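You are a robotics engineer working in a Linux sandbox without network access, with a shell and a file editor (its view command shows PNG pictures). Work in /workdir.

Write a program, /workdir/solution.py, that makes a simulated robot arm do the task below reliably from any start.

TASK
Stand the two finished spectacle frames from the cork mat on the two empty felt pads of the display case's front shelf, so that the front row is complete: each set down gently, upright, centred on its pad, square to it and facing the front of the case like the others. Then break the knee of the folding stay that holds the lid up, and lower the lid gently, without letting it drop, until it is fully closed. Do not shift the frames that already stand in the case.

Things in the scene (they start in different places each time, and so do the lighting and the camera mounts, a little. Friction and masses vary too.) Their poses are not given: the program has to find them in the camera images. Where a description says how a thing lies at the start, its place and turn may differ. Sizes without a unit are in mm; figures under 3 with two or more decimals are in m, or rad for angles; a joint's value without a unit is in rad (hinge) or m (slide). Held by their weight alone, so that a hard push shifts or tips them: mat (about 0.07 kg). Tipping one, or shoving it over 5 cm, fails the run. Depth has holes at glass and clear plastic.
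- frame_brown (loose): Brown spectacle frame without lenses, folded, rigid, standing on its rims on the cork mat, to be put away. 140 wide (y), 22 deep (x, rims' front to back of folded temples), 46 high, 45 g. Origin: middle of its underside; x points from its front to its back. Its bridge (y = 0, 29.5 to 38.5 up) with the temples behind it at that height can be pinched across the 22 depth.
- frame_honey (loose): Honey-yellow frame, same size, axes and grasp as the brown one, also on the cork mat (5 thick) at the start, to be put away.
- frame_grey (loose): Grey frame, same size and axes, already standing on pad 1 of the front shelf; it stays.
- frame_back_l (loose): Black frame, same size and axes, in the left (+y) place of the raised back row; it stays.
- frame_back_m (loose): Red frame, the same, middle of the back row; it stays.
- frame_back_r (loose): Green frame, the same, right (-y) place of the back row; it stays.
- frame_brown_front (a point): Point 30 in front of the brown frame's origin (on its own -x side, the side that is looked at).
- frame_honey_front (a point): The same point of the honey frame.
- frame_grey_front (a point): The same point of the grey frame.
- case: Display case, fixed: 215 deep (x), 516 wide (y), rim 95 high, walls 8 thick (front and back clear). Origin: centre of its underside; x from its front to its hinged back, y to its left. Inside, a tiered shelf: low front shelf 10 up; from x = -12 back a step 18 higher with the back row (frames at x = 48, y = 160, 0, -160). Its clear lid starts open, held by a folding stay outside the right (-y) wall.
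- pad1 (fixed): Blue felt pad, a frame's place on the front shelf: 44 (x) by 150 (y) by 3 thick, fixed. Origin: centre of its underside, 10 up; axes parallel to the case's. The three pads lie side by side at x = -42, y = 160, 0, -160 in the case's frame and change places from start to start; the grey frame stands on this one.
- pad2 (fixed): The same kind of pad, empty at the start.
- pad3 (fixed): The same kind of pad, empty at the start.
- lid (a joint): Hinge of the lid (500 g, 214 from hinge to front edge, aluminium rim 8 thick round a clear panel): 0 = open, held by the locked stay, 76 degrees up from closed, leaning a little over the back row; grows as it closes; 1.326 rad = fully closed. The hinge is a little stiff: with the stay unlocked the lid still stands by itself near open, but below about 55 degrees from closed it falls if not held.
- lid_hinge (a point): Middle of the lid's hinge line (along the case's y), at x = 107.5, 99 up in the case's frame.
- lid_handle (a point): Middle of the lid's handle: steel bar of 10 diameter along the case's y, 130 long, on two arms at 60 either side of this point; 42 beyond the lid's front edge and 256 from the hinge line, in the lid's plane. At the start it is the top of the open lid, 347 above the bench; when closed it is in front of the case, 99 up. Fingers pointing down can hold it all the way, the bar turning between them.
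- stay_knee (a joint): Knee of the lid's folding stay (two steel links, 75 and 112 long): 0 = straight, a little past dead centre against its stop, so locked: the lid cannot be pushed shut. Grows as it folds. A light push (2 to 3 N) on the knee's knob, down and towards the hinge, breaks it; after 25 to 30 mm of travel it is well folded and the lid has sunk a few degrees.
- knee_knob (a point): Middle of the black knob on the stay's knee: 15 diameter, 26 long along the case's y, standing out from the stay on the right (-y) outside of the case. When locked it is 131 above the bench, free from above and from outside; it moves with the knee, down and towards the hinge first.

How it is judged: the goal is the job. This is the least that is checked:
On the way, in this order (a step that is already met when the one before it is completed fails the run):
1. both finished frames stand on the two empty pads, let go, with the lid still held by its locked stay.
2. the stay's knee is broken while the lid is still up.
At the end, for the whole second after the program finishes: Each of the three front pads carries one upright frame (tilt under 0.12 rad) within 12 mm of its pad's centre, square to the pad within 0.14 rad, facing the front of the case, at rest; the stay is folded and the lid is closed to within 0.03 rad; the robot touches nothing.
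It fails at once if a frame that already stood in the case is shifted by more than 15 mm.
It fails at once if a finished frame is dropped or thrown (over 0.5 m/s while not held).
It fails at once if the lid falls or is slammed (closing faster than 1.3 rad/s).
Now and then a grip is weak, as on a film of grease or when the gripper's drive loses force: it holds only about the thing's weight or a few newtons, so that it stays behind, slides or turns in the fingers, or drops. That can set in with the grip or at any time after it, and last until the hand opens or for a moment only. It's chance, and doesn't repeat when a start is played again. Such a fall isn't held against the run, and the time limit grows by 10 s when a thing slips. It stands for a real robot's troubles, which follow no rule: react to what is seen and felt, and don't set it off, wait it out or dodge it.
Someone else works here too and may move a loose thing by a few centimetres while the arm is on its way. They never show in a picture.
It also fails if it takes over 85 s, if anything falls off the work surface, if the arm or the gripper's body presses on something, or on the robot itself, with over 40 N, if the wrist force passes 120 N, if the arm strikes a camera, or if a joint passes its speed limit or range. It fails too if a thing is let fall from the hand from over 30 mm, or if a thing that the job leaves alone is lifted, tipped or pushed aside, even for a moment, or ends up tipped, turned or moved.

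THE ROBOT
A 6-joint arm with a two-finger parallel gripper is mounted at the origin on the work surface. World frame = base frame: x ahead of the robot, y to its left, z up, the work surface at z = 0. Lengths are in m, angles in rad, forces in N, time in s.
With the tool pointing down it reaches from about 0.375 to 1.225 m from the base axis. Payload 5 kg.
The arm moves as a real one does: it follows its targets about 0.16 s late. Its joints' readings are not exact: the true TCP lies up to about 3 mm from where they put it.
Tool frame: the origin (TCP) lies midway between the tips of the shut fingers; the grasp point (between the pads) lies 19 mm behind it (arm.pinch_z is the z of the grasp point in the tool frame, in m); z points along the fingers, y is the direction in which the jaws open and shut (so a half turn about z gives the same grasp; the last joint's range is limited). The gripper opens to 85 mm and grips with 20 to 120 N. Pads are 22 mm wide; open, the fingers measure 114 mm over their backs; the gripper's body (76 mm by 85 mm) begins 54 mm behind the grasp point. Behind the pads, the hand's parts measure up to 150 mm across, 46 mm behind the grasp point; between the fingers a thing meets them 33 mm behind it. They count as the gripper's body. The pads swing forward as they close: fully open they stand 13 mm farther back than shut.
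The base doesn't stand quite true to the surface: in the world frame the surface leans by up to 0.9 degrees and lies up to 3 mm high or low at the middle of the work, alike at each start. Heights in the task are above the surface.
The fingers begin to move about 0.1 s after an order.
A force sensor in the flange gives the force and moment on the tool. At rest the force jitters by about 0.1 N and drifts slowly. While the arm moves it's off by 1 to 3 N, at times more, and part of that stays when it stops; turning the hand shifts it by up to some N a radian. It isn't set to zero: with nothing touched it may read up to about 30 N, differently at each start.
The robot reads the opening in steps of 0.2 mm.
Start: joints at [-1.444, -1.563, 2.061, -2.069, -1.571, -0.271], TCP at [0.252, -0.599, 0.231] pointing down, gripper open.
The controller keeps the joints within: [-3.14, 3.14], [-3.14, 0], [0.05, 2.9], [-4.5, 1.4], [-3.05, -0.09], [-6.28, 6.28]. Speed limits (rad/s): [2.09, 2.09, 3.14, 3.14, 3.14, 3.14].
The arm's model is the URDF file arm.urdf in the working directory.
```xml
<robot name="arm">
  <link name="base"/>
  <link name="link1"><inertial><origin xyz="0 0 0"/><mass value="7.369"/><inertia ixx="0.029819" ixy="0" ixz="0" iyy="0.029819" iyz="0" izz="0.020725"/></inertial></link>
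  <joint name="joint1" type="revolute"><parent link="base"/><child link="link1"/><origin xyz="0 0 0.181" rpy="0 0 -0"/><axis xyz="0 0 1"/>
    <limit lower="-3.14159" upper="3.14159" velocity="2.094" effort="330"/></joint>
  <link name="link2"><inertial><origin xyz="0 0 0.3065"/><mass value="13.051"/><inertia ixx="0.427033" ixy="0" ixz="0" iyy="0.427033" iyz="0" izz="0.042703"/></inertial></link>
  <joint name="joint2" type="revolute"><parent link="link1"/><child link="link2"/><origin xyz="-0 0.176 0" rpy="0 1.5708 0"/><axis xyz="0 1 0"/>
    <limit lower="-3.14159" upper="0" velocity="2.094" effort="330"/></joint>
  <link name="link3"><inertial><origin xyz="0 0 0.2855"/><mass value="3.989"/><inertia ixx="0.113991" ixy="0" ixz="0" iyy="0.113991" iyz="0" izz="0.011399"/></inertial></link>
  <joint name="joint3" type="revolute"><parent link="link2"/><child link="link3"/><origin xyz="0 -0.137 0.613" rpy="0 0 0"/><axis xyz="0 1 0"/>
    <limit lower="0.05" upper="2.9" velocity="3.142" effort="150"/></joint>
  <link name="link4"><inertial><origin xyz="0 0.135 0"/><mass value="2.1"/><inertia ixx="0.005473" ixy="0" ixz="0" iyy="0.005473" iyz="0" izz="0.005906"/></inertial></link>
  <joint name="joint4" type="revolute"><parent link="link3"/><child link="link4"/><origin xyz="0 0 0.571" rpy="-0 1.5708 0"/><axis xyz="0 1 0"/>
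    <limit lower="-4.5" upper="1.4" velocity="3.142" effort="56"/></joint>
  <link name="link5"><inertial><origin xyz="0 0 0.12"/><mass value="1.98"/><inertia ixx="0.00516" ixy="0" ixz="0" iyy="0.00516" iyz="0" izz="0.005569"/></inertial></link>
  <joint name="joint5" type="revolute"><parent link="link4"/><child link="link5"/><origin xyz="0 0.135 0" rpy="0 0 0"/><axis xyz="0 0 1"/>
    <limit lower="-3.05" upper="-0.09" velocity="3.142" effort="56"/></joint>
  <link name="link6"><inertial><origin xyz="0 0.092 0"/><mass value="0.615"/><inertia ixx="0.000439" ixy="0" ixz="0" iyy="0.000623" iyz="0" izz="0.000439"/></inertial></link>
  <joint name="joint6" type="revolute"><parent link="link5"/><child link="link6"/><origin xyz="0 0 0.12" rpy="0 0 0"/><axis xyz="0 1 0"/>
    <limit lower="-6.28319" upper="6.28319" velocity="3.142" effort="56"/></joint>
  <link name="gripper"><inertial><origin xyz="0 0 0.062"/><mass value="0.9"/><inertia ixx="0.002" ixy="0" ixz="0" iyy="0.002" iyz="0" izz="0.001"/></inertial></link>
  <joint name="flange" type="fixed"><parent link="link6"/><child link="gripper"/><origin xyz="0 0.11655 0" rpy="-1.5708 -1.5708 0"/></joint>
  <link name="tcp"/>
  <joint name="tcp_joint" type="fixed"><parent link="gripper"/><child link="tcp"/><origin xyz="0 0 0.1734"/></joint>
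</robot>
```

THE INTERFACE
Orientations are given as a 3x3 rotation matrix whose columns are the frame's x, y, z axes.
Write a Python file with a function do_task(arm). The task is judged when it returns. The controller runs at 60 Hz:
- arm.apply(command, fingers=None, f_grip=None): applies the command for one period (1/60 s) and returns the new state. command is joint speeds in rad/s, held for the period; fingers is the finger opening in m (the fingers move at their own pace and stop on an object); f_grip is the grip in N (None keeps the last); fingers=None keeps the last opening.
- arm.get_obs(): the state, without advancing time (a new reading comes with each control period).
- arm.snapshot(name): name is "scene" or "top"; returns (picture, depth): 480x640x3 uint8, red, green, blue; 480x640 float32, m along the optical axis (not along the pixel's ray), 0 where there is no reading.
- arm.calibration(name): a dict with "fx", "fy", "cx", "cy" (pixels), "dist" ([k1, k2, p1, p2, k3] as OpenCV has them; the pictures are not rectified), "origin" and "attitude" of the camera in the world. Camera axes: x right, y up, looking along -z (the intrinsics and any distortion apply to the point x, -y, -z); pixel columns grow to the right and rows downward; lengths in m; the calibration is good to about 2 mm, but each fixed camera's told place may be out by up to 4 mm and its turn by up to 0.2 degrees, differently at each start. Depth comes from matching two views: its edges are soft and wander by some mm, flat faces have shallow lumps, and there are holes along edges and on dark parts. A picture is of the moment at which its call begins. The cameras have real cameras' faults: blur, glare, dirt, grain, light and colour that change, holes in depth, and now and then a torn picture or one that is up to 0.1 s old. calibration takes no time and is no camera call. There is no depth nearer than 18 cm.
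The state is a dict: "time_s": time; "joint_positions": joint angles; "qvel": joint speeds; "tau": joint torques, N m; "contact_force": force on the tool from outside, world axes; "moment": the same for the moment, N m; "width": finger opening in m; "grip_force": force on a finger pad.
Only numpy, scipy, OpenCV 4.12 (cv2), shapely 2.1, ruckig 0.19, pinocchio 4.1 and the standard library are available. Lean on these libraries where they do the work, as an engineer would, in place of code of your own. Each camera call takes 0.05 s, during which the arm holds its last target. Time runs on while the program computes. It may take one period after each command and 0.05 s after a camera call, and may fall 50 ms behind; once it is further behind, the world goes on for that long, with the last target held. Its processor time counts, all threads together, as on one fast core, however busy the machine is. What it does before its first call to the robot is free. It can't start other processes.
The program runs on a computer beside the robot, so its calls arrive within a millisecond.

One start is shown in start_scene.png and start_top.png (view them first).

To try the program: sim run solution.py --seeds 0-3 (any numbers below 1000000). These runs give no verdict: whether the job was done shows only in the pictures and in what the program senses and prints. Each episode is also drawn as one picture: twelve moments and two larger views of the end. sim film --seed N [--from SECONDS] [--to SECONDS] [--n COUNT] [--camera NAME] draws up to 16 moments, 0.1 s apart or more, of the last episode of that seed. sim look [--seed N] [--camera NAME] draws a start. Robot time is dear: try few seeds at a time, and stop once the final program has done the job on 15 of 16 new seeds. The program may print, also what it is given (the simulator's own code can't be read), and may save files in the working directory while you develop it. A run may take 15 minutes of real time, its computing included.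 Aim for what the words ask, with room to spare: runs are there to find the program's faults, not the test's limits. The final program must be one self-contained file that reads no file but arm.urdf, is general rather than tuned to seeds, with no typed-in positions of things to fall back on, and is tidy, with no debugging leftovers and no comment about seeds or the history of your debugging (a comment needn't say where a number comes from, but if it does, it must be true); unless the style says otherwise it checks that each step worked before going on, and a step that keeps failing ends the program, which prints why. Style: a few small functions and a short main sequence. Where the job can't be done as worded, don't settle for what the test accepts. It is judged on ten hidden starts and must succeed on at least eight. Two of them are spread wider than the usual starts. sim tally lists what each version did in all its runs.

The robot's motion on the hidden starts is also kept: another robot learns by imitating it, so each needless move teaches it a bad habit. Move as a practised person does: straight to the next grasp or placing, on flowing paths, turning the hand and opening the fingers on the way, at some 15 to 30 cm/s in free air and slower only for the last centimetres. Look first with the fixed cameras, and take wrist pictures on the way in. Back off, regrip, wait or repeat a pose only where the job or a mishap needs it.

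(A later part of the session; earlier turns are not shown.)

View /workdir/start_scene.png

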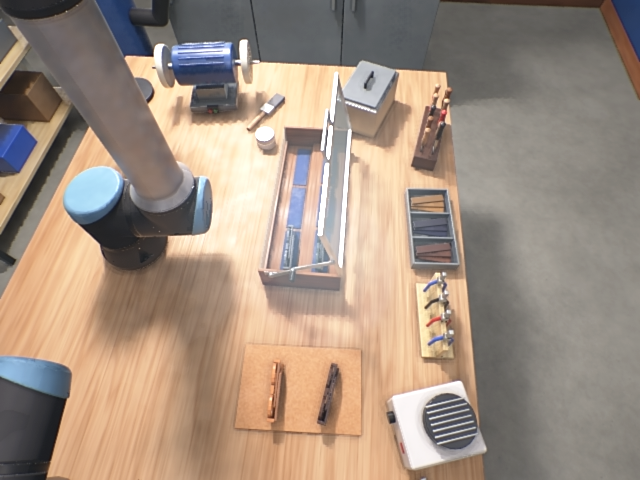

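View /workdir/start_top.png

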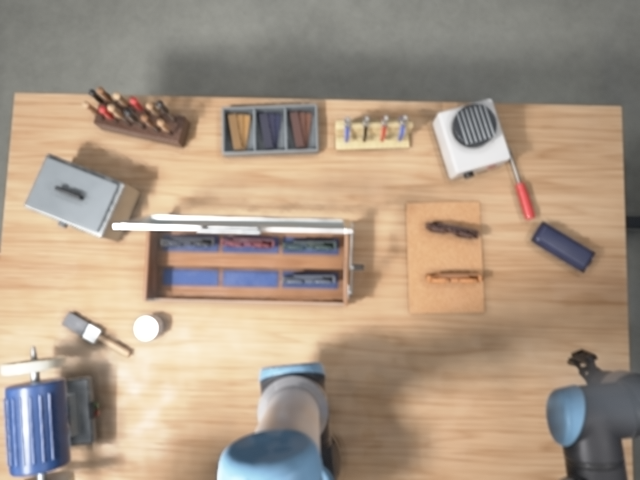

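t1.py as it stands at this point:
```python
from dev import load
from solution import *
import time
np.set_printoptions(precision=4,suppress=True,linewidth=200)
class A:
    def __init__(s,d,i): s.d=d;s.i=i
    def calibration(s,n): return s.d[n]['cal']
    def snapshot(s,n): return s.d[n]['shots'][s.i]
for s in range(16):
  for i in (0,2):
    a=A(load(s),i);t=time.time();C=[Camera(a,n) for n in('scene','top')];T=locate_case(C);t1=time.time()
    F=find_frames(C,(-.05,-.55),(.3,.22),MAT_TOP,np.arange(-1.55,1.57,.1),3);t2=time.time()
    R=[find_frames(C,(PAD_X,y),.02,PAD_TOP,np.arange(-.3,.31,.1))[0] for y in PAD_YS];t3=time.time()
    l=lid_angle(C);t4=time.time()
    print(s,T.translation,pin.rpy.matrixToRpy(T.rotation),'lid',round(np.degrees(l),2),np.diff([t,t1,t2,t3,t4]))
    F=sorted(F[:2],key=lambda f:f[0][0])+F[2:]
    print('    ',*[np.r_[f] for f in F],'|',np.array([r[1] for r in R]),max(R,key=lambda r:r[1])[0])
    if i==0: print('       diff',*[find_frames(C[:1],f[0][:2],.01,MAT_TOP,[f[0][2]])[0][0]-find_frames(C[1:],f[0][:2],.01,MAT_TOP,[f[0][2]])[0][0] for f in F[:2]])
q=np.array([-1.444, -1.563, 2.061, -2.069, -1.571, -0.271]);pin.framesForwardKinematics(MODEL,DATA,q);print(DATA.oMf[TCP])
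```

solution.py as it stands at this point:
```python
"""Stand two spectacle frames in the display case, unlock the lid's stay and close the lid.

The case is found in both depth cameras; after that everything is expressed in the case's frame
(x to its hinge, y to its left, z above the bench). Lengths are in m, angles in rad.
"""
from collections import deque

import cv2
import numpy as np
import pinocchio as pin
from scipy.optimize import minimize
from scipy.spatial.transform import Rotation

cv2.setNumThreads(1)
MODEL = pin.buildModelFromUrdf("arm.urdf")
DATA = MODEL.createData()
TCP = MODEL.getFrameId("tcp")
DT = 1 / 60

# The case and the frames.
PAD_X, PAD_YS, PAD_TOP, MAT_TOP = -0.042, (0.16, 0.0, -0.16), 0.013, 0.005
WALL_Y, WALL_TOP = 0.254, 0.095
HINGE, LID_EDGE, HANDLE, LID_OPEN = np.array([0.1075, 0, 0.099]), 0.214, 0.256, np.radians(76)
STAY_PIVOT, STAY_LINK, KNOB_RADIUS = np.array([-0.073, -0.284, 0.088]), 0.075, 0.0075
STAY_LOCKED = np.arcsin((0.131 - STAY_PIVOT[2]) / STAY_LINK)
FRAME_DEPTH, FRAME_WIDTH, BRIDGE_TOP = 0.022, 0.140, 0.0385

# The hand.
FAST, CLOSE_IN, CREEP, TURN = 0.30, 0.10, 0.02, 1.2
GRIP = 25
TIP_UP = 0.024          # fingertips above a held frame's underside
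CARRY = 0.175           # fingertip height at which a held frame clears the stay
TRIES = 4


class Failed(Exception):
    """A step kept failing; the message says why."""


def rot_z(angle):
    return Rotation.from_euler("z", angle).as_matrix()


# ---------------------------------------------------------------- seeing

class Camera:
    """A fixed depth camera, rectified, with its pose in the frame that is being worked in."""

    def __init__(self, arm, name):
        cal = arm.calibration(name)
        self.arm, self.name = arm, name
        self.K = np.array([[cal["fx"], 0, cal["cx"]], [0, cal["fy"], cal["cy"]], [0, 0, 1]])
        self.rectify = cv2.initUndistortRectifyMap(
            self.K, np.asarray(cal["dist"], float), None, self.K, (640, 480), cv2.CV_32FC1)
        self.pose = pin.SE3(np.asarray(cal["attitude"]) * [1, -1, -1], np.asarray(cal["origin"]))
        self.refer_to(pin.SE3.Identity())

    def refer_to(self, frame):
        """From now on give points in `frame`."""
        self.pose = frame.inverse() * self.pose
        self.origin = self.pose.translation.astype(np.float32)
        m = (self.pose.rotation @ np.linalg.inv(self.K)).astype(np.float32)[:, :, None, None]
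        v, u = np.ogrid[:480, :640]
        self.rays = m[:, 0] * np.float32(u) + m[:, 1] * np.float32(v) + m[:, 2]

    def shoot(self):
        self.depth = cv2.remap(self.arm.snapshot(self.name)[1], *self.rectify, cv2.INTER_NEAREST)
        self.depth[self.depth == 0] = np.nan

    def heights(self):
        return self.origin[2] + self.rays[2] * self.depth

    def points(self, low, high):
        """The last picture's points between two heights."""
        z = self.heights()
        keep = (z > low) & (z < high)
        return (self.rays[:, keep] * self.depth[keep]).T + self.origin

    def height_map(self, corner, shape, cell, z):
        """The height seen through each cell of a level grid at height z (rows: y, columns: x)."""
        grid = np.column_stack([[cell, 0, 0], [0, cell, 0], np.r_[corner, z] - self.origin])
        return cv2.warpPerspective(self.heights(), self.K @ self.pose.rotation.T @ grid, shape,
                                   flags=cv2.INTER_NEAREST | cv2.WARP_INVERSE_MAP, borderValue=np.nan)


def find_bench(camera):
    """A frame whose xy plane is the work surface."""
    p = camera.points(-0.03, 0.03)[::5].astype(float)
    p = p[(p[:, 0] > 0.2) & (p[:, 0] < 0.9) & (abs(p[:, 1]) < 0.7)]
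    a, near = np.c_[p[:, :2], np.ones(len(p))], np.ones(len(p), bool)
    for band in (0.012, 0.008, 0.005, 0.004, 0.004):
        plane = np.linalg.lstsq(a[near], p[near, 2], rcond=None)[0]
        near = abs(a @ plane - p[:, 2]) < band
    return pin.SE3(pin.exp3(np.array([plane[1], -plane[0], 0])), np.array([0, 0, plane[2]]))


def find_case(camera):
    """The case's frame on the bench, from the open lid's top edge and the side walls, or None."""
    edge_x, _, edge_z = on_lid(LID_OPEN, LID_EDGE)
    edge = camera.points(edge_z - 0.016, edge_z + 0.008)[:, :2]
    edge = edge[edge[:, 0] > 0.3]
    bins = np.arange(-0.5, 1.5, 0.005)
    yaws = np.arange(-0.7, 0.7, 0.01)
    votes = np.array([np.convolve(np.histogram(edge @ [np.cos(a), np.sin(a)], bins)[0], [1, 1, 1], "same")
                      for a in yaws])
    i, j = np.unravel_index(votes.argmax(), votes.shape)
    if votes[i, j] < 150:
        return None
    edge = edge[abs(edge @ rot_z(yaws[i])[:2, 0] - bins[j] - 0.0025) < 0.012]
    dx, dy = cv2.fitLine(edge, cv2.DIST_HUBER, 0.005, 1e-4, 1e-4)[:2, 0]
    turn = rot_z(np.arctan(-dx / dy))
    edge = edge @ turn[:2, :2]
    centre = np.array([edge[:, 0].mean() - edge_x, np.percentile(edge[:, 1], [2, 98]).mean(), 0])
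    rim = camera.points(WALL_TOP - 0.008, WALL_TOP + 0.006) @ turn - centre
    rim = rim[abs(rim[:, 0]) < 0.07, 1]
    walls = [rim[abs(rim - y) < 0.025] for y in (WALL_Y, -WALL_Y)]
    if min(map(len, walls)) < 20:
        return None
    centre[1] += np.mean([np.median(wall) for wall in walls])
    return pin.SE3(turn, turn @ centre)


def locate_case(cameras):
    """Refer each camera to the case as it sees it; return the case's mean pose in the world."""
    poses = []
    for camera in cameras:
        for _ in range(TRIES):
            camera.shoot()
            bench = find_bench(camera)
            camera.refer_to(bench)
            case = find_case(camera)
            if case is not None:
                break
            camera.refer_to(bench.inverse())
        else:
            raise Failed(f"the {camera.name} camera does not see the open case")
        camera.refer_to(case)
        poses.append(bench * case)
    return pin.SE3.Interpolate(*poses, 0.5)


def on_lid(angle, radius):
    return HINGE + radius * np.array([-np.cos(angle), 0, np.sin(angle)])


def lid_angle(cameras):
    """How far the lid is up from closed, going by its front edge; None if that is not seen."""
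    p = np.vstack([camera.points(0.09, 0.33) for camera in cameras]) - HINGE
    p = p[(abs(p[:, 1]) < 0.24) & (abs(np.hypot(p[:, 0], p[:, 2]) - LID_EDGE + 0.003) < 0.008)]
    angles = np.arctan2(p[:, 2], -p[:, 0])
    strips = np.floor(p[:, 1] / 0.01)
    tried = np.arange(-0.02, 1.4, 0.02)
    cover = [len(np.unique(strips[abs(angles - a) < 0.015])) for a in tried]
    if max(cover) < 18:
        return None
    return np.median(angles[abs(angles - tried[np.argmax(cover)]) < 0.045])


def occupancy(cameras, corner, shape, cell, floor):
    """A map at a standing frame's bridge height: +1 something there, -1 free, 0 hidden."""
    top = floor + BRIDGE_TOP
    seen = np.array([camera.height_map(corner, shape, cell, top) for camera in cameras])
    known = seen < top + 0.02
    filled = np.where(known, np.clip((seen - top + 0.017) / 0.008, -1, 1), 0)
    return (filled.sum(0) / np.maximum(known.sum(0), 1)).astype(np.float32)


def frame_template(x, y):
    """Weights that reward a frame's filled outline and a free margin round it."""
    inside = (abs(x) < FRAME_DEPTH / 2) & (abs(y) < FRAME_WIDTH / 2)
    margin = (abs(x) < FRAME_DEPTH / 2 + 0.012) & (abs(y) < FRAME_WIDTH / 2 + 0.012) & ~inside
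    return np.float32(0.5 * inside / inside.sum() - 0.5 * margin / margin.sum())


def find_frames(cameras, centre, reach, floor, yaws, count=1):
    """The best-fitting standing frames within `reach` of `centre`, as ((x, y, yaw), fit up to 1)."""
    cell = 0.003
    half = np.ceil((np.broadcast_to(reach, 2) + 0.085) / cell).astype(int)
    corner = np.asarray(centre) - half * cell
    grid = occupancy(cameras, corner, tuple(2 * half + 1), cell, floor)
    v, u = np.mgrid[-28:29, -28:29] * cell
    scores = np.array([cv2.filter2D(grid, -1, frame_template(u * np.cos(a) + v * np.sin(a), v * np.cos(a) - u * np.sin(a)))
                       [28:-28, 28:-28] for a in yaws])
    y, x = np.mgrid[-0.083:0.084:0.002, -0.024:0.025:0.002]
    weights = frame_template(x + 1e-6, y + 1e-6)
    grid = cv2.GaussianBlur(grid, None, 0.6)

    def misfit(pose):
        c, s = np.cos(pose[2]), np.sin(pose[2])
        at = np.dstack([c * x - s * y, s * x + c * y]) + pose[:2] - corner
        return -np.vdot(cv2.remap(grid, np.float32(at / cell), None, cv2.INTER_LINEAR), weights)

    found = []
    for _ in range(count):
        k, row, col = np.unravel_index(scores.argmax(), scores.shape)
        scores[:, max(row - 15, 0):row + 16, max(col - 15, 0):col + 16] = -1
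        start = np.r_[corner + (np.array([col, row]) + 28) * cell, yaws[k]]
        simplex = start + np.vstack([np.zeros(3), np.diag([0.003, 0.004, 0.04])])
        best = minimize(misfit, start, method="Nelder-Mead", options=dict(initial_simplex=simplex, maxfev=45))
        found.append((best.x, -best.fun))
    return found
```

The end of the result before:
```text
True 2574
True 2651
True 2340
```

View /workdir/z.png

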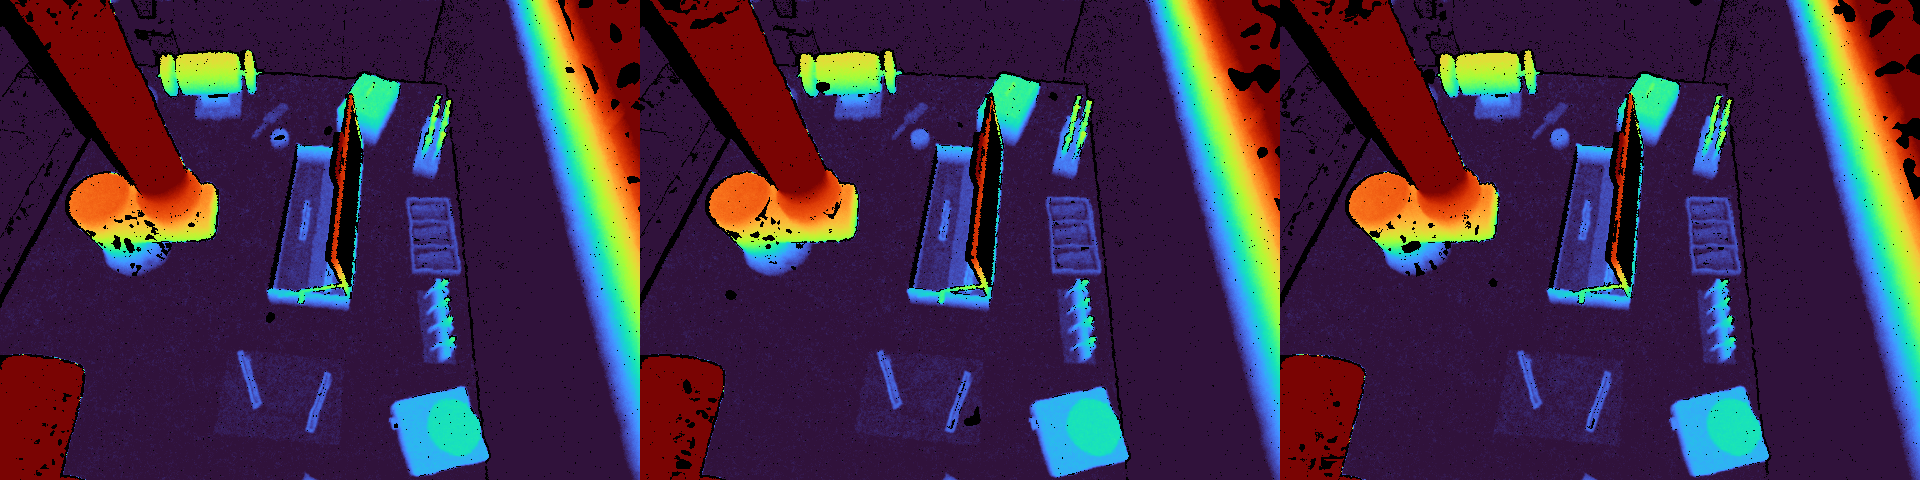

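```bash
cd /workdir; python - <<'E'
s=open('solution.py').read()
s=s.replace("edge = edge[edge[:, 0] > 0.3]","edge = edge[over_bench(edge)]")
s=s.replace("p = p[(p[:, 0] > 0.2) & (p[:, 0] < 0.9) & (abs(p[:, 1]) < 0.7)]","p = p[over_bench(p)]")
s=s.replace('''def find_bench(''','''def over_bench(p):
    """Which points lie over the work area, clear of the robot's base and the room."""
    return (p[:, 0] > 0.28) & (p[:, 0] < 0.88) & (abs(p[:, 1]) < 0.7)


def find_bench(''')
s=s.replace("max(row - 15, 0):row + 16, max(col - 15, 0):col + 16","max(row - 25, 0):row + 26, max(col - 15, 0):col + 16")
s+='''

# ---------------------------------------------------------------- moving

class Hand:
    """Moves the fingertips along straight legs whose corners and speed changes are rounded off.

    A pose is (x, y, z, yaw, lean): at yaw 0 the jaws open along the case's x, at lean 0 they point down.
    """
    DOWN = np.array([[0, 1, 0], [1, 0, 0], [0, 0, -1.0]])

    def __init__(self, arm, case):
        self.arm, self.case = arm, case
        self.obs = arm.get_obs()
        self.q = np.array(self.obs["joint_positions"])
        self.fingers = None
        start = self.tool(self.q).rotation
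        self.down = self.DOWN * ([1, 1, 1] if start[0, 1] > 0 else [-1, -1, 1])
        self.restart(self.pose())

    def tool(self, q):
        pin.framesForwardKinematics(MODEL, DATA, q)
        return self.case.inverse() * DATA.oMf[TCP]

    def pose(self):
        tool = self.tool(np.asarray(self.obs["joint_positions"]))
        return np.r_[tool.translation, pin.rpy.matrixToRpy(tool.rotation @ self.down.T)[:0:-1]]

    def force(self):
        return self.case.rotation.T @ self.obs["contact_force"]

    def width(self):
        return self.obs["width"]

    def restart(self, pose):
        """Forget the rest of the path and aim at `pose`."""
        self.aim = np.array(pose, float)
        self.filters = [deque([self.aim] * n, n) for n in (13, 9)]

    def tick(self):
        pose = self.aim
        for window in self.filters:
            window.append(pose)
            pose = np.mean(window, axis=0)
        goal = self.case * pin.SE3(pin.rpy.rpyToMatrix(0, pose[4], pose[3]) @ self.down, pose[:3])
        jacobian = pin.computeFrameJacobian(MODEL, DATA, self.q, TCP)
        pin.framesForwardKinematics(MODEL, DATA, self.q)
        speed = np.linalg.solve(jacobian, pin.log6(DATA.oMf[TCP].actInv(goal)).vector) / DT
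        speed /= max(1, np.max(abs(speed) / (0.8 * MODEL.velocityLimit)))
        self.q = self.q + speed * DT
        self.obs = self.arm.apply(speed, self.fingers, GRIP)

    def wait(self, seconds, until=None):
        """Let the path run out for a while; True if `until` came true first."""
        for _ in range(round(seconds / DT)):
            self.tick()
            if until and until():
                return True
        return False

    def move(self, pose, speed=FAST, until=None):
        """Add a leg, which flows into the next one; True if `until` came true on the way."""
        start, step = self.aim, np.asarray(pose) - self.aim
        ticks = int(max(np.linalg.norm(step[:3]) / speed, np.linalg.norm(step[3:]) / TURN) / DT) + 1
        for i in range(1, ticks + 1):
            self.aim = start + step * i / ticks
            if self.wait(DT, until):
                return True
        return False

    def reach(self, pose, speed, until):
        """Move to `pose` and come to rest, or stop where `until` comes true; True in that case."""
        stopped = self.move(pose, speed, until) or self.wait(0.5, until)
        if stopped:
            self.restart(self.pose())
        return stopped

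    def pressed(self, direction, newtons):
        """A test for a force from now on that opposes moving in `direction`."""
        before = self.force()
        return lambda: (before - self.force()) @ direction > newtons

    def set_fingers(self, opening):
        """Open or shut the fingers and wait until they stand; return the opening reached."""
        self.fingers = opening
        self.wait(0.17)
        for _ in range(30):
            before = self.width()
            self.wait(0.05)
            if abs(self.width() - before) < 0.0003:
                break
        return self.width()


# ---------------------------------------------------------------- the job

DOWNWARD = np.array([0, 0, -1.0])


def look(cameras):
    for camera in cameras:
        camera.shoot()


def over(frame, z):
    """The hand's pose at height z over a frame or a pad given as (x, y, yaw)."""
    return np.array([frame[0], frame[1], z, frame[2], 0])


def pick(hand, cameras, frame, floor):
    hand.fingers = 0.055
    hand.move(over(frame, floor + 0.12))
    hand.move(over(frame, floor + 0.07), 0.2)
    hand.wait(0.15)
    look(cameras)
    seen, fit = find_frames(cameras, frame[:2], 0.05, floor, frame[2] + np.arange(-0.6, 0.61, 0.15))[0]
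    print("relook", seen - frame, fit, hand.pose())
    if fit > 0.4:
        frame = seen
    hand.move(over(frame, floor + 0.06), 0.15)
    hand.reach(over(frame, floor + TIP_UP), CLOSE_IN, hand.pressed(DOWNWARD, 8))
    print("grip", hand.set_fingers(0))
    return frame


def place(hand, frame, pad):
    hand.move(over(frame, 0.05), CLOSE_IN)
    hand.move(over(frame, CARRY - 0.02))
    hand.move([PAD_X - 0.01, -0.36, CARRY, 0, 0])
    hand.move(over(pad, CARRY))
    hand.move(over(pad, PAD_TOP + TIP_UP + 0.03), 0.2)
    hand.move(over(pad, PAD_TOP + TIP_UP + 0.008), 0.08)
    hand.move(over(pad, PAD_TOP + TIP_UP + 0.004), CREEP)
    print("touch", hand.reach(over(pad, PAD_TOP + TIP_UP - 0.005), CREEP, hand.pressed(DOWNWARD, 4)), hand.pose(), hand.width())
    hand.set_fingers(0.032)
    hand.move(over(pad, 0.07), CLOSE_IN)
    hand.move(over(pad, 0.165))


def at_knob(travel, gap):
    """The hand's pose `gap` short of the knob once that has moved by `travel`, leaning along its way."""
    angle = STAY_LOCKED - travel / STAY_LINK
    along, back = np.array([[np.cos(angle), 0, np.sin(angle)], [-np.sin(angle), 0, np.cos(angle)]])
    return np.r_[STAY_PIVOT + STAY_LINK * along + (KNOB_RADIUS + gap) * back, 0, -0.45]


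def break_knee(hand, cameras):
    hand.fingers = 0.005
    hand.move(at_knob(0, 0.045))
    hand.move(at_knob(0, 0.012), CLOSE_IN)
    look(cameras)
    print("row", [find_frames(cameras, (PAD_X, y), 0.02, PAD_TOP, np.arange(-0.3, 0.31, 0.1))[0] for y in PAD_YS])
    hand.move(at_knob(0, 0), 0.05)
    blocked = hand.pressed(DOWNWARD, 15)
    hand.move(at_knob(0.015, 0), 0.05, blocked)
    print("blocked", hand.reach(at_knob(0.03, 0), 0.05, blocked))
    hand.move(at_knob(0.01, 0.04), 0.2)


def at_handle(angle, gap=0.0):
    return np.r_[on_lid(angle, HANDLE) + [0, 0, gap - 0.021], 0, 0]


def close_lid(hand, cameras):
    look(cameras)
    angle = lid_angle(cameras)
    print("lid", np.degrees(angle))
    hand.fingers = 0.05
    hand.move(at_handle(angle, 0.055) + [-0.07, -0.07, 0, 0, 0])
    hand.move(at_handle(angle, 0.055))
    hand.reach(at_handle(angle), CLOSE_IN, hand.pressed(DOWNWARD, 8))
    print("handle", hand.set_fingers(0))
    rest, give, landed = hand.force(), 0.0, None
    while angle > -0.04:
        angle -= np.interp(angle, [0.04, 0.2], [CREEP / HANDLE, 0.6]) * DT
        outward = np.array([-np.cos(angle), 0, np.sin(angle)])
        pull = (hand.force() - rest) @ outward
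        give += 0.0005 * (pull - np.clip(pull, -3, 3)) * DT
        hand.aim = at_handle(angle) + np.r_[give * outward, 0, 0]
        if angle < 0.03 and not landed:
            landed = hand.pressed(DOWNWARD, 6)
        if hand.wait(DT, landed):
            hand.restart(hand.pose())
            break
    print("landed", angle, give, hand.pose(), hand.width())
    hand.set_fingers(0.035)
    hand.move(hand.aim + [-0.005, 0, 0.08, 0, 0], 0.2)
    hand.wait(0.5)
    look(cameras)
    print("lid", lid_angle(cameras))


def do_task(arm):
    cameras = [Camera(arm, name) for name in ("scene", "top")]
    hand = Hand(arm, locate_case(cameras))
    frames = find_frames(cameras, (-0.05, -0.55), (0.3, 0.22), MAT_TOP, np.arange(-1.5, 1.6, 0.15), 2)
    pads = sorted(PAD_YS, key=lambda y: find_frames(cameras, (PAD_X, y), 0.01, PAD_TOP, [0])[0][1])[:2]
    print(frames, pads)
    for (frame, _), y in zip(sorted(frames, key=lambda f: f[0][0]), sorted(pads, reverse=True)):
        if hand.aim[1] > -0.25:
            hand.move([PAD_X - 0.01, -0.32, 0.165, 0, 0])
        place(hand, pick(hand, cameras, frame, MAT_TOP), (PAD_X, y, 0))
    break_knee(hand, cameras)
    close_lid(hand, cameras)
'''
open('solution.py','w').write(s)
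E
cat > log.py <<'E'
import numpy as np, pickle
np.set_printoptions(precision=4,suppress=True,linewidth=200)
G={}
exec(compile(open('solution.py').read(),'solution.py','exec'),G)
class W:
    def __init__(s,a): s.a=a;s.T=[];s.S=[];s.pinch_z=a.pinch_z;s.t=0
    def apply(s,c,fingers=None,f_grip=None):
        o=s.a.apply(c,fingers,f_grip);s.T.append((c,fingers,o));s.t=o['time_s'];return o
    def get_obs(s): return s.a.get_obs()
    def calibration(s,n): return s.a.calibration(n)
    def snapshot(s,n):
        r=s.a.snapshot(n);s.S.append((s.t,n,r));return r
def do_task(arm):
    w=W(arm);G['print']=lambda *a:print('%.2f'%w.t,*a)
    lc=G['locate_case'];keep={}
    def l2(C):
        T=lc(C);keep['case']=T.homogeneous;keep['cams']=[c.pose.homogeneous for c in C];return T
    G['locate_case']=l2
    try: G['do_task'](w)
    finally:
        cal={n:arm.calibration(n) for n in('scene','top')}
        name='logs/t%d.pkl'%int(cal['top']['origin'][0]*1e7)
        pickle.dump(dict(T=w.T,S=w.S,cal=cal,**keep),open(name,'wb'));print('LOG',name)
E
cat > run.sh <<'E'
#!/bin/bash
mkdir -p logs
sim run ${2:-log.py} --seeds $1 > last.txt 2>&1; cat last.txt
awk '/^seed/{s=$2; gsub(":","",s)} /LOG/{print "mv "$2" logs/s"s".pkl"}' last.txt | sh
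E
chmod +x run.sh; python t1.py | awk 'NR%5<3 && NR%5>0' | cut -c1-200 | tail -22; time ./run.sh 0
```

```text
     [-0.1206 -0.4632  0.4882  0.73  ] [ 0.0535 -0.4968 -0.2288  0.734 ] [ 0.0516 -0.7356 -0.3277  0.4349] | [-0.002   0.704  -0.0013] [-0.0451  0.0015  0.0239]
7 [ 0.5463  0.1043 -0.0021] [-0.0115 -0.0072 -0.07  ] lid 75.9 [0.0438 0.0773 0.0244 0.0037]
     [-0.1582 -0.4592 -0.2461  0.7178] [-0.0468 -0.432  -0.2355  0.7163] [ 0.0549 -0.7501 -0.6409  0.4269] | [0.0073 0.7274 0.002 ] [-0.0448 -0.0011  0.0298]
8 [ 0.5539  0.0451 -0.0023] [-0.0145 -0.0075  0.029 ] lid 75.88 [0.0414 0.0793 0.0259 0.0042]
     [-0.1788 -0.4359 -0.5974  0.7291] [-0.0529 -0.4414 -0.3718  0.7297] [-0.0584 -0.6797 -0.7434  0.4197] | [0.0001 0.013  0.6917] [-0.0422 -0.1579  0.014 ]
9 [ 0.5724  0.1503 -0.0015] [-0.0104 -0.0074  0.0449] lid 75.88 [0.0422 0.0797 0.0255 0.0035]
     [-0.1854 -0.4437  0.5199  0.7192] [-0.0515 -0.4256 -0.2361  0.7076] [ 0.2168 -0.5171 -1.3206  0.4041] | [0.6997 0.     0.0507] [-0.0416  0.1555 -0.008 ]
10 [ 0.5143  0.1666 -0.0032] [-0.0105 -0.0083 -0.0574] lid 75.93 [0.0395 0.0799 0.0241 0.0036]
     [-0.0492 -0.5739 -0.0354  0.7228] [ 0.0947 -0.5914  0.427   0.6804] [-0.0491 -0.5722 -0.0619  0.7087] | [-0.0038  0.73    0.0057] [-0.0458  0.003   0.0344]
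11 [ 0.502   0.0941 -0.0018] [-0.0123 -0.0037 -0.0738] lid 75.9 [0.0401 0.0754 0.0253 0.0037]
     [-0.097  -0.4232 -0.1899  0.7144] [ 0.0219 -0.4432  0.4875  0.6636] [ 0.1014 -0.7084 -0.6895  0.4239] | [0.0761 0.0101 0.7101] [-0.0443 -0.1591  0.0147]
12 [ 0.4946  0.2148 -0.0066] [-0.0117 -0.0087  0.0619] lid 75.9 [0.0387 0.0767 0.0262 0.0042]
     [-0.0976 -0.5172 -0.0266  0.7092] [ 0.0619 -0.4991  0.4803  0.7176] [ 0.2422 -0.6917  0.3783  0.3216] | [-0.      0.      0.7176] [-0.0455 -0.1561 -0.0092]
13 [ 0.4863  0.1837 -0.0039] [-0.0124 -0.0086  0.0335] lid 75.93 [0.0392 0.0789 0.025  0.0036]
     [-0.0906 -0.4102  0.488   0.7165] [ 0.0462 -0.4256  0.6896  0.7322] [ 0.0472 -0.4252  0.7065  0.718 ] | [0.0514 0.6941 0.0387] [-0.0416 -0.002  -0.0258]
14 [ 0.5757 -0.0072  0.0009] [-0.0123 -0.0061  0.0191] lid 75.86 [0.0447 0.0749 0.0246 0.0038]
     [-0.2011 -0.4097 -0.3726  0.7442] [-0.0339 -0.4437 -0.2847  0.7179] [ 0.0266 -0.6802 -0.4638  0.4144] | [-0.0002  0.7362  0.0108] [-0.0418  0.     -0.0052]
15 [ 0.5911  0.1037 -0.0009] [-0.0102 -0.0081 -0.07  ] lid 75.85 [0.0382 0.0808 0.0269 0.004 ]
     [-0.1303 -0.5334 -0.1057  0.7432] [ 0.028  -0.5211 -0.4185  0.7189] [ 0.2507 -0.4441 -1.1887  0.4062] | [0.7076 0.021  0.0028] [-0.0437  0.1571  0.019 ]
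  R =
    0.387391    -0.921915 -0.000180598

seed 0: ran (28.83 s, 0.07 s of it while the program computed)
  peaks (forces smoothed over 0.04 s; joint_speed as a share of its limit): {'wrist_N': 27.57, 'joint_speed': 0.42}
  printed:
    0.00 [(array([-0.0966, -0.3913,  0.7643]), np.float64(0.7275196313858032)), (array([ 0.0476, -0.3819, -0.2676]), np.float64(0.725736141204834))] [0.16, -0.16]
    2.12 relook [ 0.0017 -0.0008  0.0213] 0.49972644448280334 [-0.0987 -0.3956  0.1063  0.7609 -0.0001]
    3.58 grip 0.02015
    8.20 touch True [-0.042   0.16    0.0359 -0.      0.0001] 0.02015
    11.58 relook [ 0.0002  0.0006 -0.0011] 0.4947223961353302 [ 0.0441 -0.3798  0.1071 -0.2567 -0.0005]
    13.05 grip 0.02015
    16.28 touch True [-0.042  -0.16    0.036   0.     -0.0001] 0.02015
    17.98 row [(array([-0.0394,  0.162 ,  0.0072]), np.float64(0.6548563241958618)), (array([-0.0445,  0.0001,  0.0273]), np.float64(0.7024506330490112)), (array([-0.038 , -0.1599,  0.0353]), np.float64(0.7205179929733276))]
    19.47 blocked False
    19.78 lid 71.4247260730238
    22.77 handle 0.009145
    26.15 landed -0.04055386917370247 0.0044659503259672495 [-0.1536 -0.0005  0.0734 -0.0002  0.0013] 0.009145
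    27.43 lid 0.014459086886263555
    LOG logs/t4026599.pkl
seed 0 drawn, picture: /workdir/pics/film_17_0.png
1 run

real	0m36.837s
user	0m0.043s
sys	0m0.002s
```

View /workdir/pics/film_17_0.png

```bash
cd /workdir; cat > pl.py <<'E'
import sys,pickle,dev
from solution import *
def loadlog(s):
    L=pickle.load(open(f'logs/s{s}.pkl','rb'));case=pin.SE3(L['case']);rows=[]
    for c,f,o in L['T']:
        pin.framesForwardKinematics(MODEL,DATA,np.array(o['joint_positions']));p=(case.inverse()*DATA.oMf[TCP]).translation
        rows.append(np.r_[o['time_s'],p,case.rotation.T@(o['contact_force']-L['T'][0][2]['contact_force']),o['width'],o['grip_force'],case.rotation.T@(o['moment']-L['T'][0][2]['moment'])])
    return L,np.array(rows)
def plot(t,Y,name):
    Y=np.atleast_2d(Y.T);im=np.full((220,1800,3),255,np.uint8);lo,hi=Y.min(),Y.max()+1e-9
    X=lambda v:60+(v-t[0])/(t[-1]-t[0])*1730;Z=lambda v:205-(v-lo)/(hi-lo)*190
    for v in np.arange(np.ceil(t[0]),t[-1]): cv2.line(im,(int(X(v)),0),(int(X(v)),220),(225,)*3);cv2.putText(im,'%d'%v,(int(X(v)),218),0,.4,0)
    for v in np.linspace(lo,hi,5): cv2.line(im,(60,int(Z(v))),(1800,int(Z(v))),(225,)*3);cv2.putText(im,'%.3g'%v,(0,int(Z(v))),0,.45,0)
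    for y,c in zip(Y,[(0,0,255),(0,160,0),(255,0,0)]): cv2.polylines(im,[np.int32(np.c_[X(t),Z(y)])],False,c,1,16)
    cv2.putText(im,name,(70,14),0,.5,0);return im
if __name__=='__main__':
    L,R=loadlog(sys.argv[1])
    if len(sys.argv)>2: R=R[(R[:,0]>float(sys.argv[2]))&(R[:,0]<float(sys.argv[3]))]
    t=R[:,0];v=np.linalg.norm(np.gradient(R[:,1:4],t,axis=0),axis=1)
    cv2.imwrite('z.png',np.vstack([plot(t,R[:,1:4],'pos'),plot(t,v,'speed'),plot(t,R[:,4:7],'force'),plot(t,R[:,9:12],'moment'),plot(t,np.c_[R[:,7]*1000,R[:,8]],'width grip')]))
    ims=[np.hstack([r[0][...,::-1]]) for _,_,r in L['S']]
    for im,(t,_,_) in zip(ims,L['S']): cv2.putText(im,'%.1f'%t,(5,25),0,.8,(0,255,255),2)
    while len(ims)%4: ims.append(ims[0]*0)
    cv2.imwrite('z2.png',cv2.resize(np.vstack([np.hstack(ims[i:i+4]) for i in range(0,len(ims),4)]),None,fx=.75,fy=.75,interpolation=3))
E
python pl.py 0
```

View /workdir/z.png

View /workdir/z2.png

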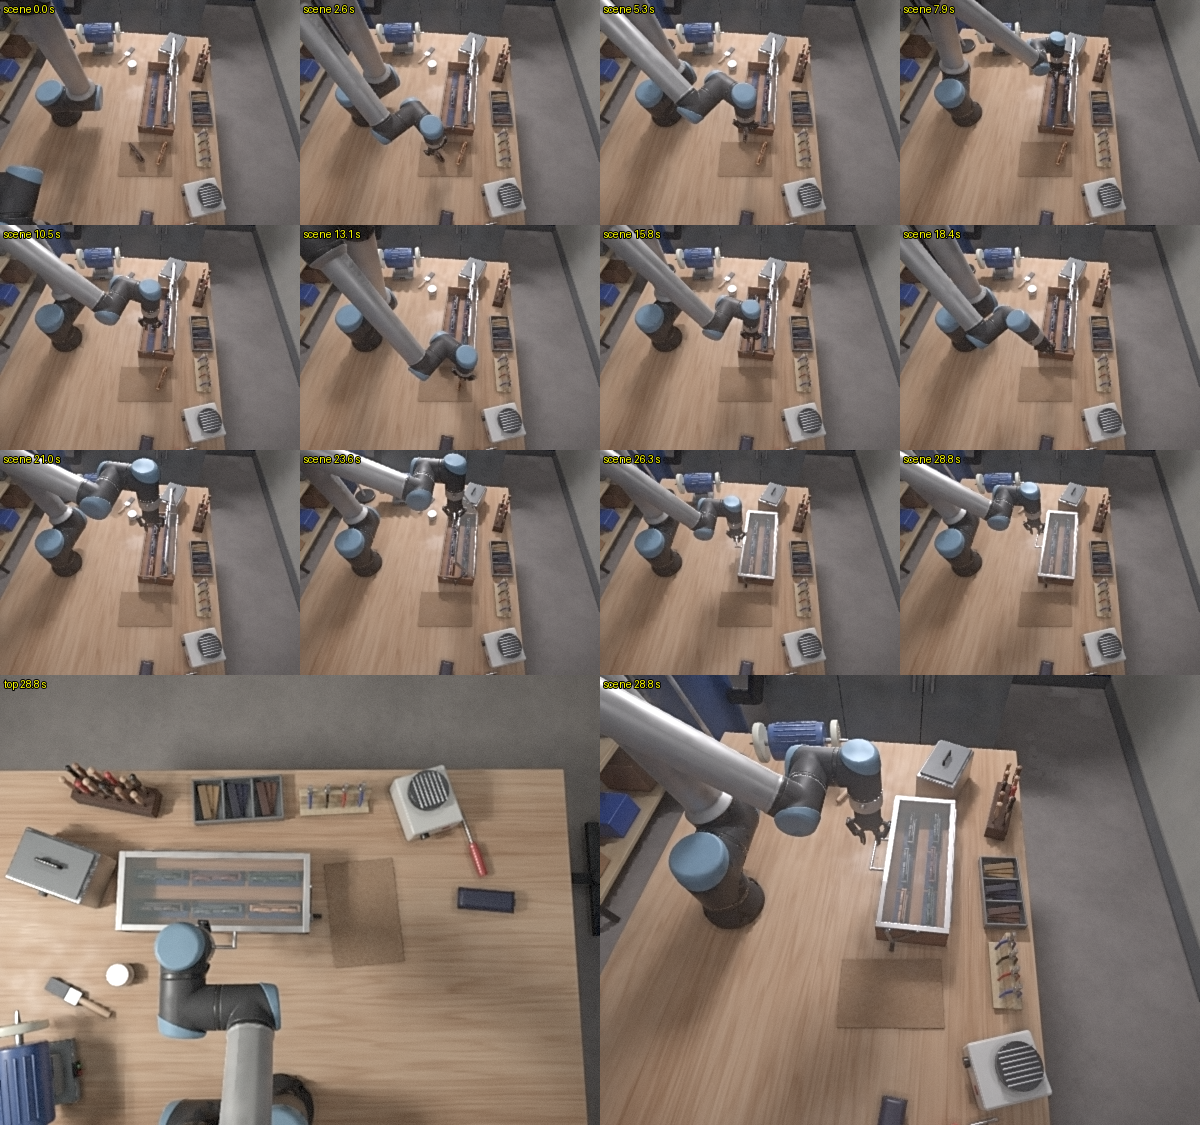

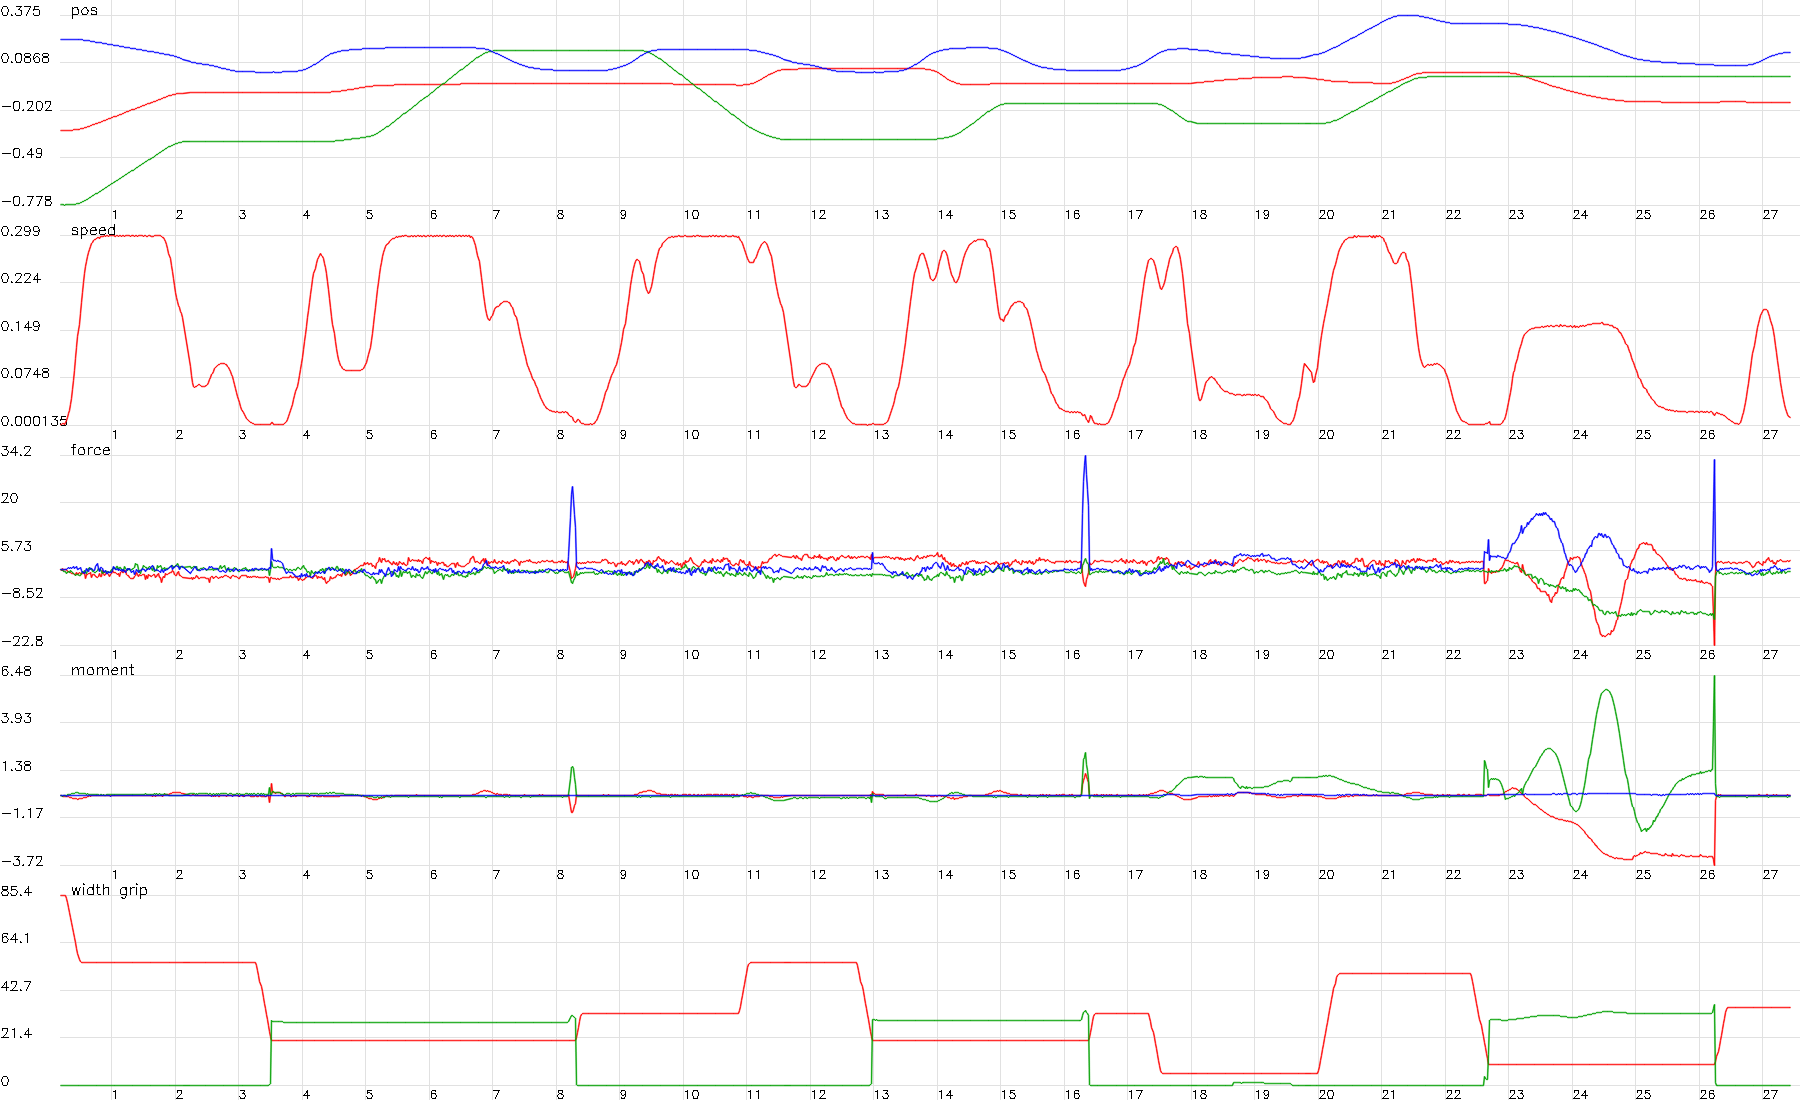

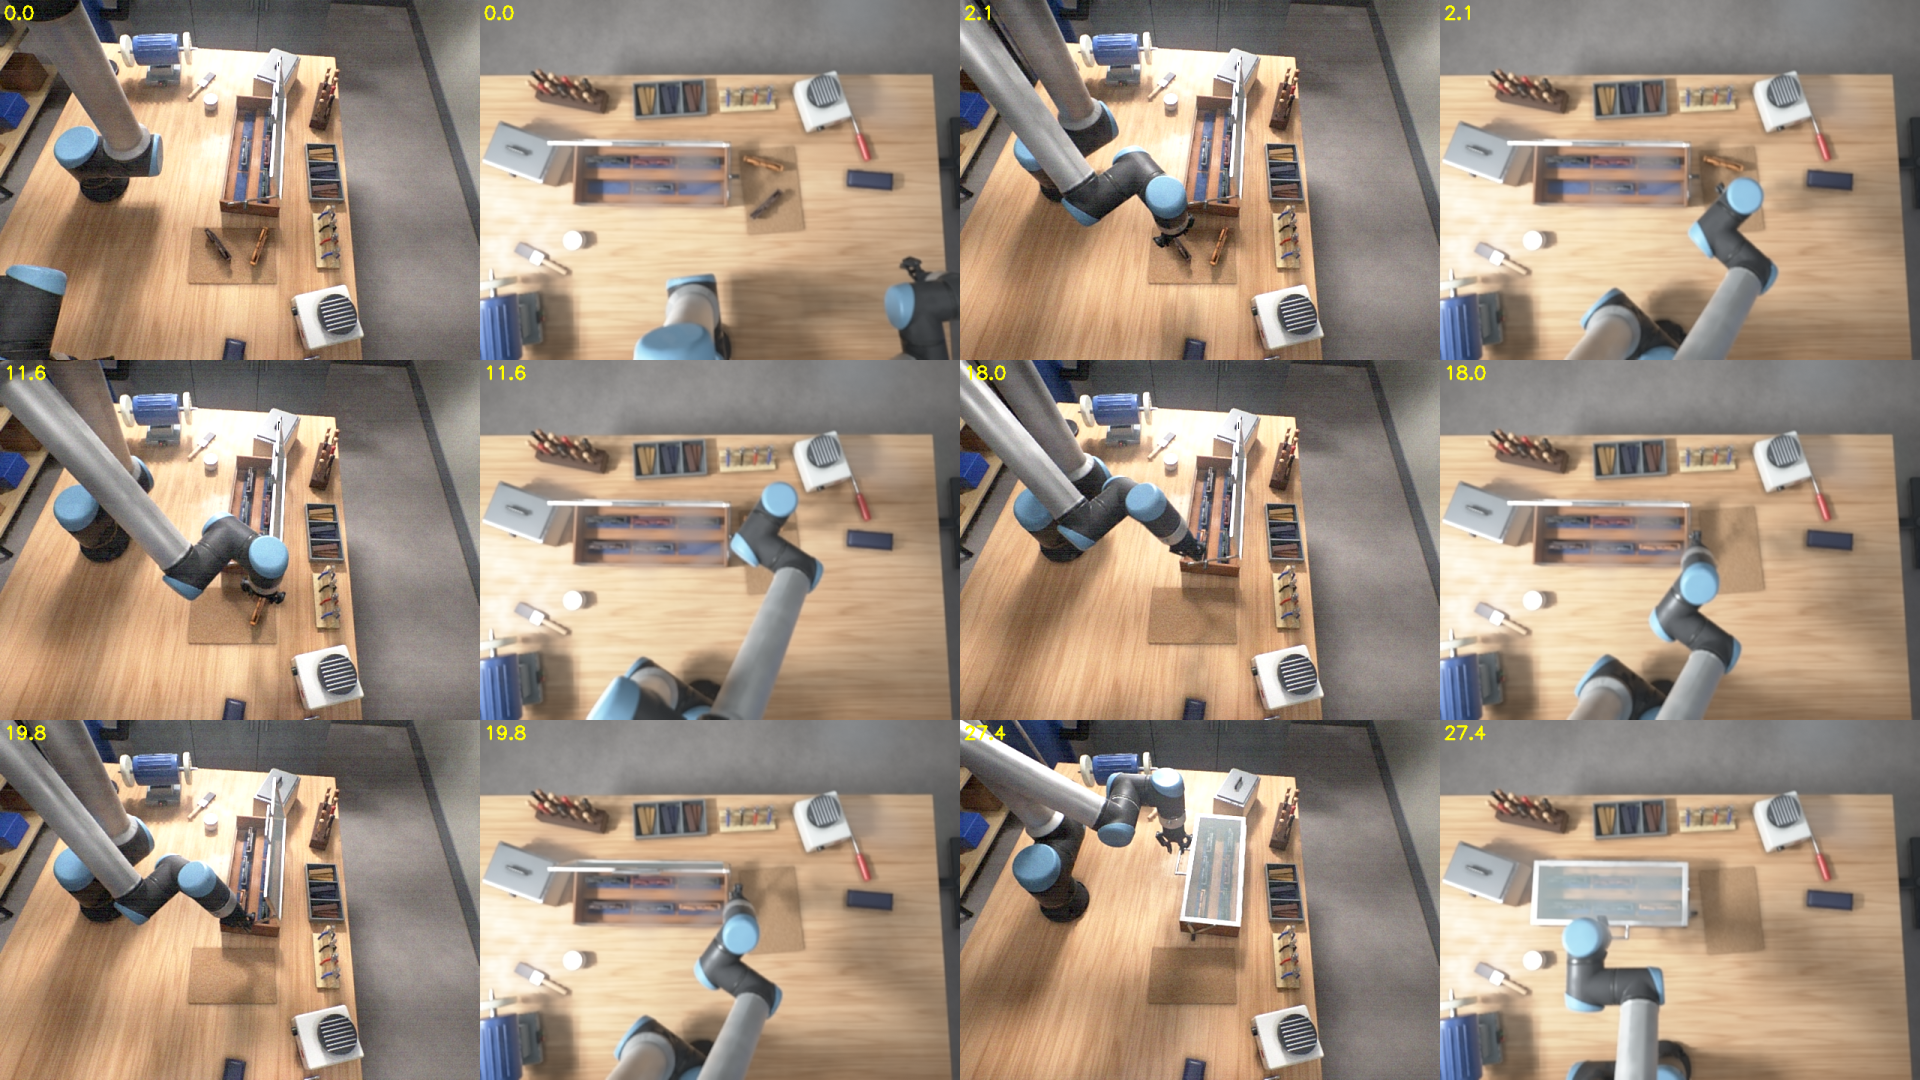

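```bash
cd /workdir; cat > t3.py <<'E'
from pl import *
L,R=loadlog(0)
t=R[:,0];q=np.array([o['joint_positions'] for _,_,o in L['T']]);c=np.array([x[0] for x in L['T']]);tg=q[0]+np.cumsum(c,0)/60
k=(t>3.5)&(t<11);v=np.gradient(q,t,axis=0)
for d in range(0,9):
    e=(np.roll(tg,d,0)-q)[k][:,:3].ravel();vv=v[k][:,:3].ravel();tau=e@vv/(vv@vv);print(d,tau,np.std(e-tau*vv))
np.set_printoptions(precision=4,suppress=True,linewidth=200)
print(R[(t>16.1)&(t<16.45)][:,:9]);print(R[(t>26.05)&(t<26.3)][:,:9])
E
python t3.py
```

```text
0 0.14876285163740421 0.0038200263988291726
1 0.13237446729875949 0.0026537731021806696
2 0.11584559922272736 0.0016295318099500355
3 0.09919503382045385 0.0007603104781463513
4 0.08244331543203226 0.00023447672326969572
5 0.06561221200359058 0.0006662429836179052
6 0.0487245853819231 0.001106496764831299
7 0.03180399729420373 0.0014157917340216074
8 0.014873826492434624 0.0015887476774422691
[[16.1167 -0.042  -0.16    0.0393  2.1269 -0.7995 -0.0529  0.0202 28.9922]
 [16.1333 -0.042  -0.16    0.039   1.954  -0.8779 -0.2552  0.0202 28.9921]
 [16.15   -0.042  -0.16    0.0386  2.1532 -0.975  -0.5478  0.0202 28.9919]
 [16.1667 -0.042  -0.16    0.0383  2.1712 -1.0196 -0.2558  0.0202 28.9918]
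 [16.1833 -0.042  -0.16    0.038   2.2408 -1.2209 -0.1537  0.0202 28.9919]
 [16.2    -0.042  -0.16    0.0376  2.2658 -1.2975 -0.4187  0.0202 28.9923]
 [16.2167 -0.042  -0.16    0.0373  2.0895 -1.0122  0.0525  0.0202 28.9921]
 [16.2333 -0.042  -0.16    0.0369  2.1235 -0.828   0.057   0.0202 28.992 ]
 [16.25   -0.042  -0.16    0.0366  2.2453 -1.2563  0.1665  0.0202 28.9916]
 [16.2667 -0.042  -0.16    0.0363  1.668  -0.8924  3.0006  0.0202 29.4019]
 [16.2833 -0.042  -0.16    0.036  -1.2612  1.0806 16.7435  0.0202 31.1934]
 [16.3    -0.0418 -0.1601  0.0359 -3.8641  1.5868 26.1493  0.0202 32.5416]
 [16.3167 -0.0415 -0.1601  0.0358 -4.6902  2.668  31.0553  0.0202 33.1338]
 [16.3333 -0.0413 -0.1601  0.0357 -5.1422  3.2954 34.2417  0.0202 33.6168]
 [16.35   -0.0411 -0.1602  0.0357 -3.0847  2.3333 28.5102  0.0202 32.7222]
 [16.3667 -0.041  -0.1602  0.0358 -2.2627  1.6383 23.7874  0.0202 32.0752]
 [16.3833 -0.0409 -0.1602  0.0359 -1.0815  1.2757 19.2091  0.0202 31.4315]
 [16.4    -0.041  -0.1602  0.036   1.992  -1.6479  1.1864  0.0215  0.0004]
 [16.4167 -0.0412 -0.1602  0.0359  1.3785 -1.4969 -0.2687  0.0237  0.    ]
 [16.4333 -0.0415 -0.1601  0.0358  1.4981 -1.4126  0.0715  0.026   0.    ]]
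[[ 26.0667  -0.1535  -0.0005   0.0751  -4.032  -13.3198   0.8428   0.0091  32.2623]
 [ 26.0833  -0.1535  -0.0005   0.0748  -4.2268 -13.2248   0.5915   0.0091  32.2627]
 [ 26.1     -0.1535  -0.0005   0.0745  -3.9784 -13.4515   0.8082   0.0091  32.2643]
 [ 26.1167  -0.1535  -0.0005   0.0741  -3.9487 -13.6254   0.3468   0.0091  32.2656]
 [ 26.1333  -0.1535  -0.0005   0.0738  -4.0779 -13.5779  -0.1942   0.0091  32.2674]
 [ 26.15    -0.1536  -0.0005   0.0734  -4.2074 -13.8383  -0.0807   0.0091  32.2685]
 [ 26.1667  -0.1535  -0.0005   0.0731  -4.2255 -13.4869  -1.0078   0.0091  32.1494]
 [ 26.1833  -0.1535  -0.0005   0.0727  -4.3233 -13.3106  -0.2779   0.0091  32.3012]
 [ 26.2     -0.1536  -0.0005   0.0724  -4.8539 -13.7846  -0.4703   0.0091  32.3033]
 [ 26.2167  -0.1535  -0.0005   0.0721  -5.1637 -13.2618   0.7012   0.0091  32.4517]
 [ 26.2333  -0.1535  -0.0005   0.0717 -13.8299 -14.0592  17.6351   0.0091  34.279 ]
 [ 26.25    -0.1535  -0.0005   0.0715 -22.7731 -15.1195  32.9361   0.0091  36.0469]
 [ 26.2667  -0.1535  -0.0005   0.0712  -1.0283  -2.0833   1.4503   0.0105   1.1662]
 [ 26.2833  -0.1534  -0.0003   0.0709   2.0255  -0.9114  -0.3476   0.0127   0.    ]]
```

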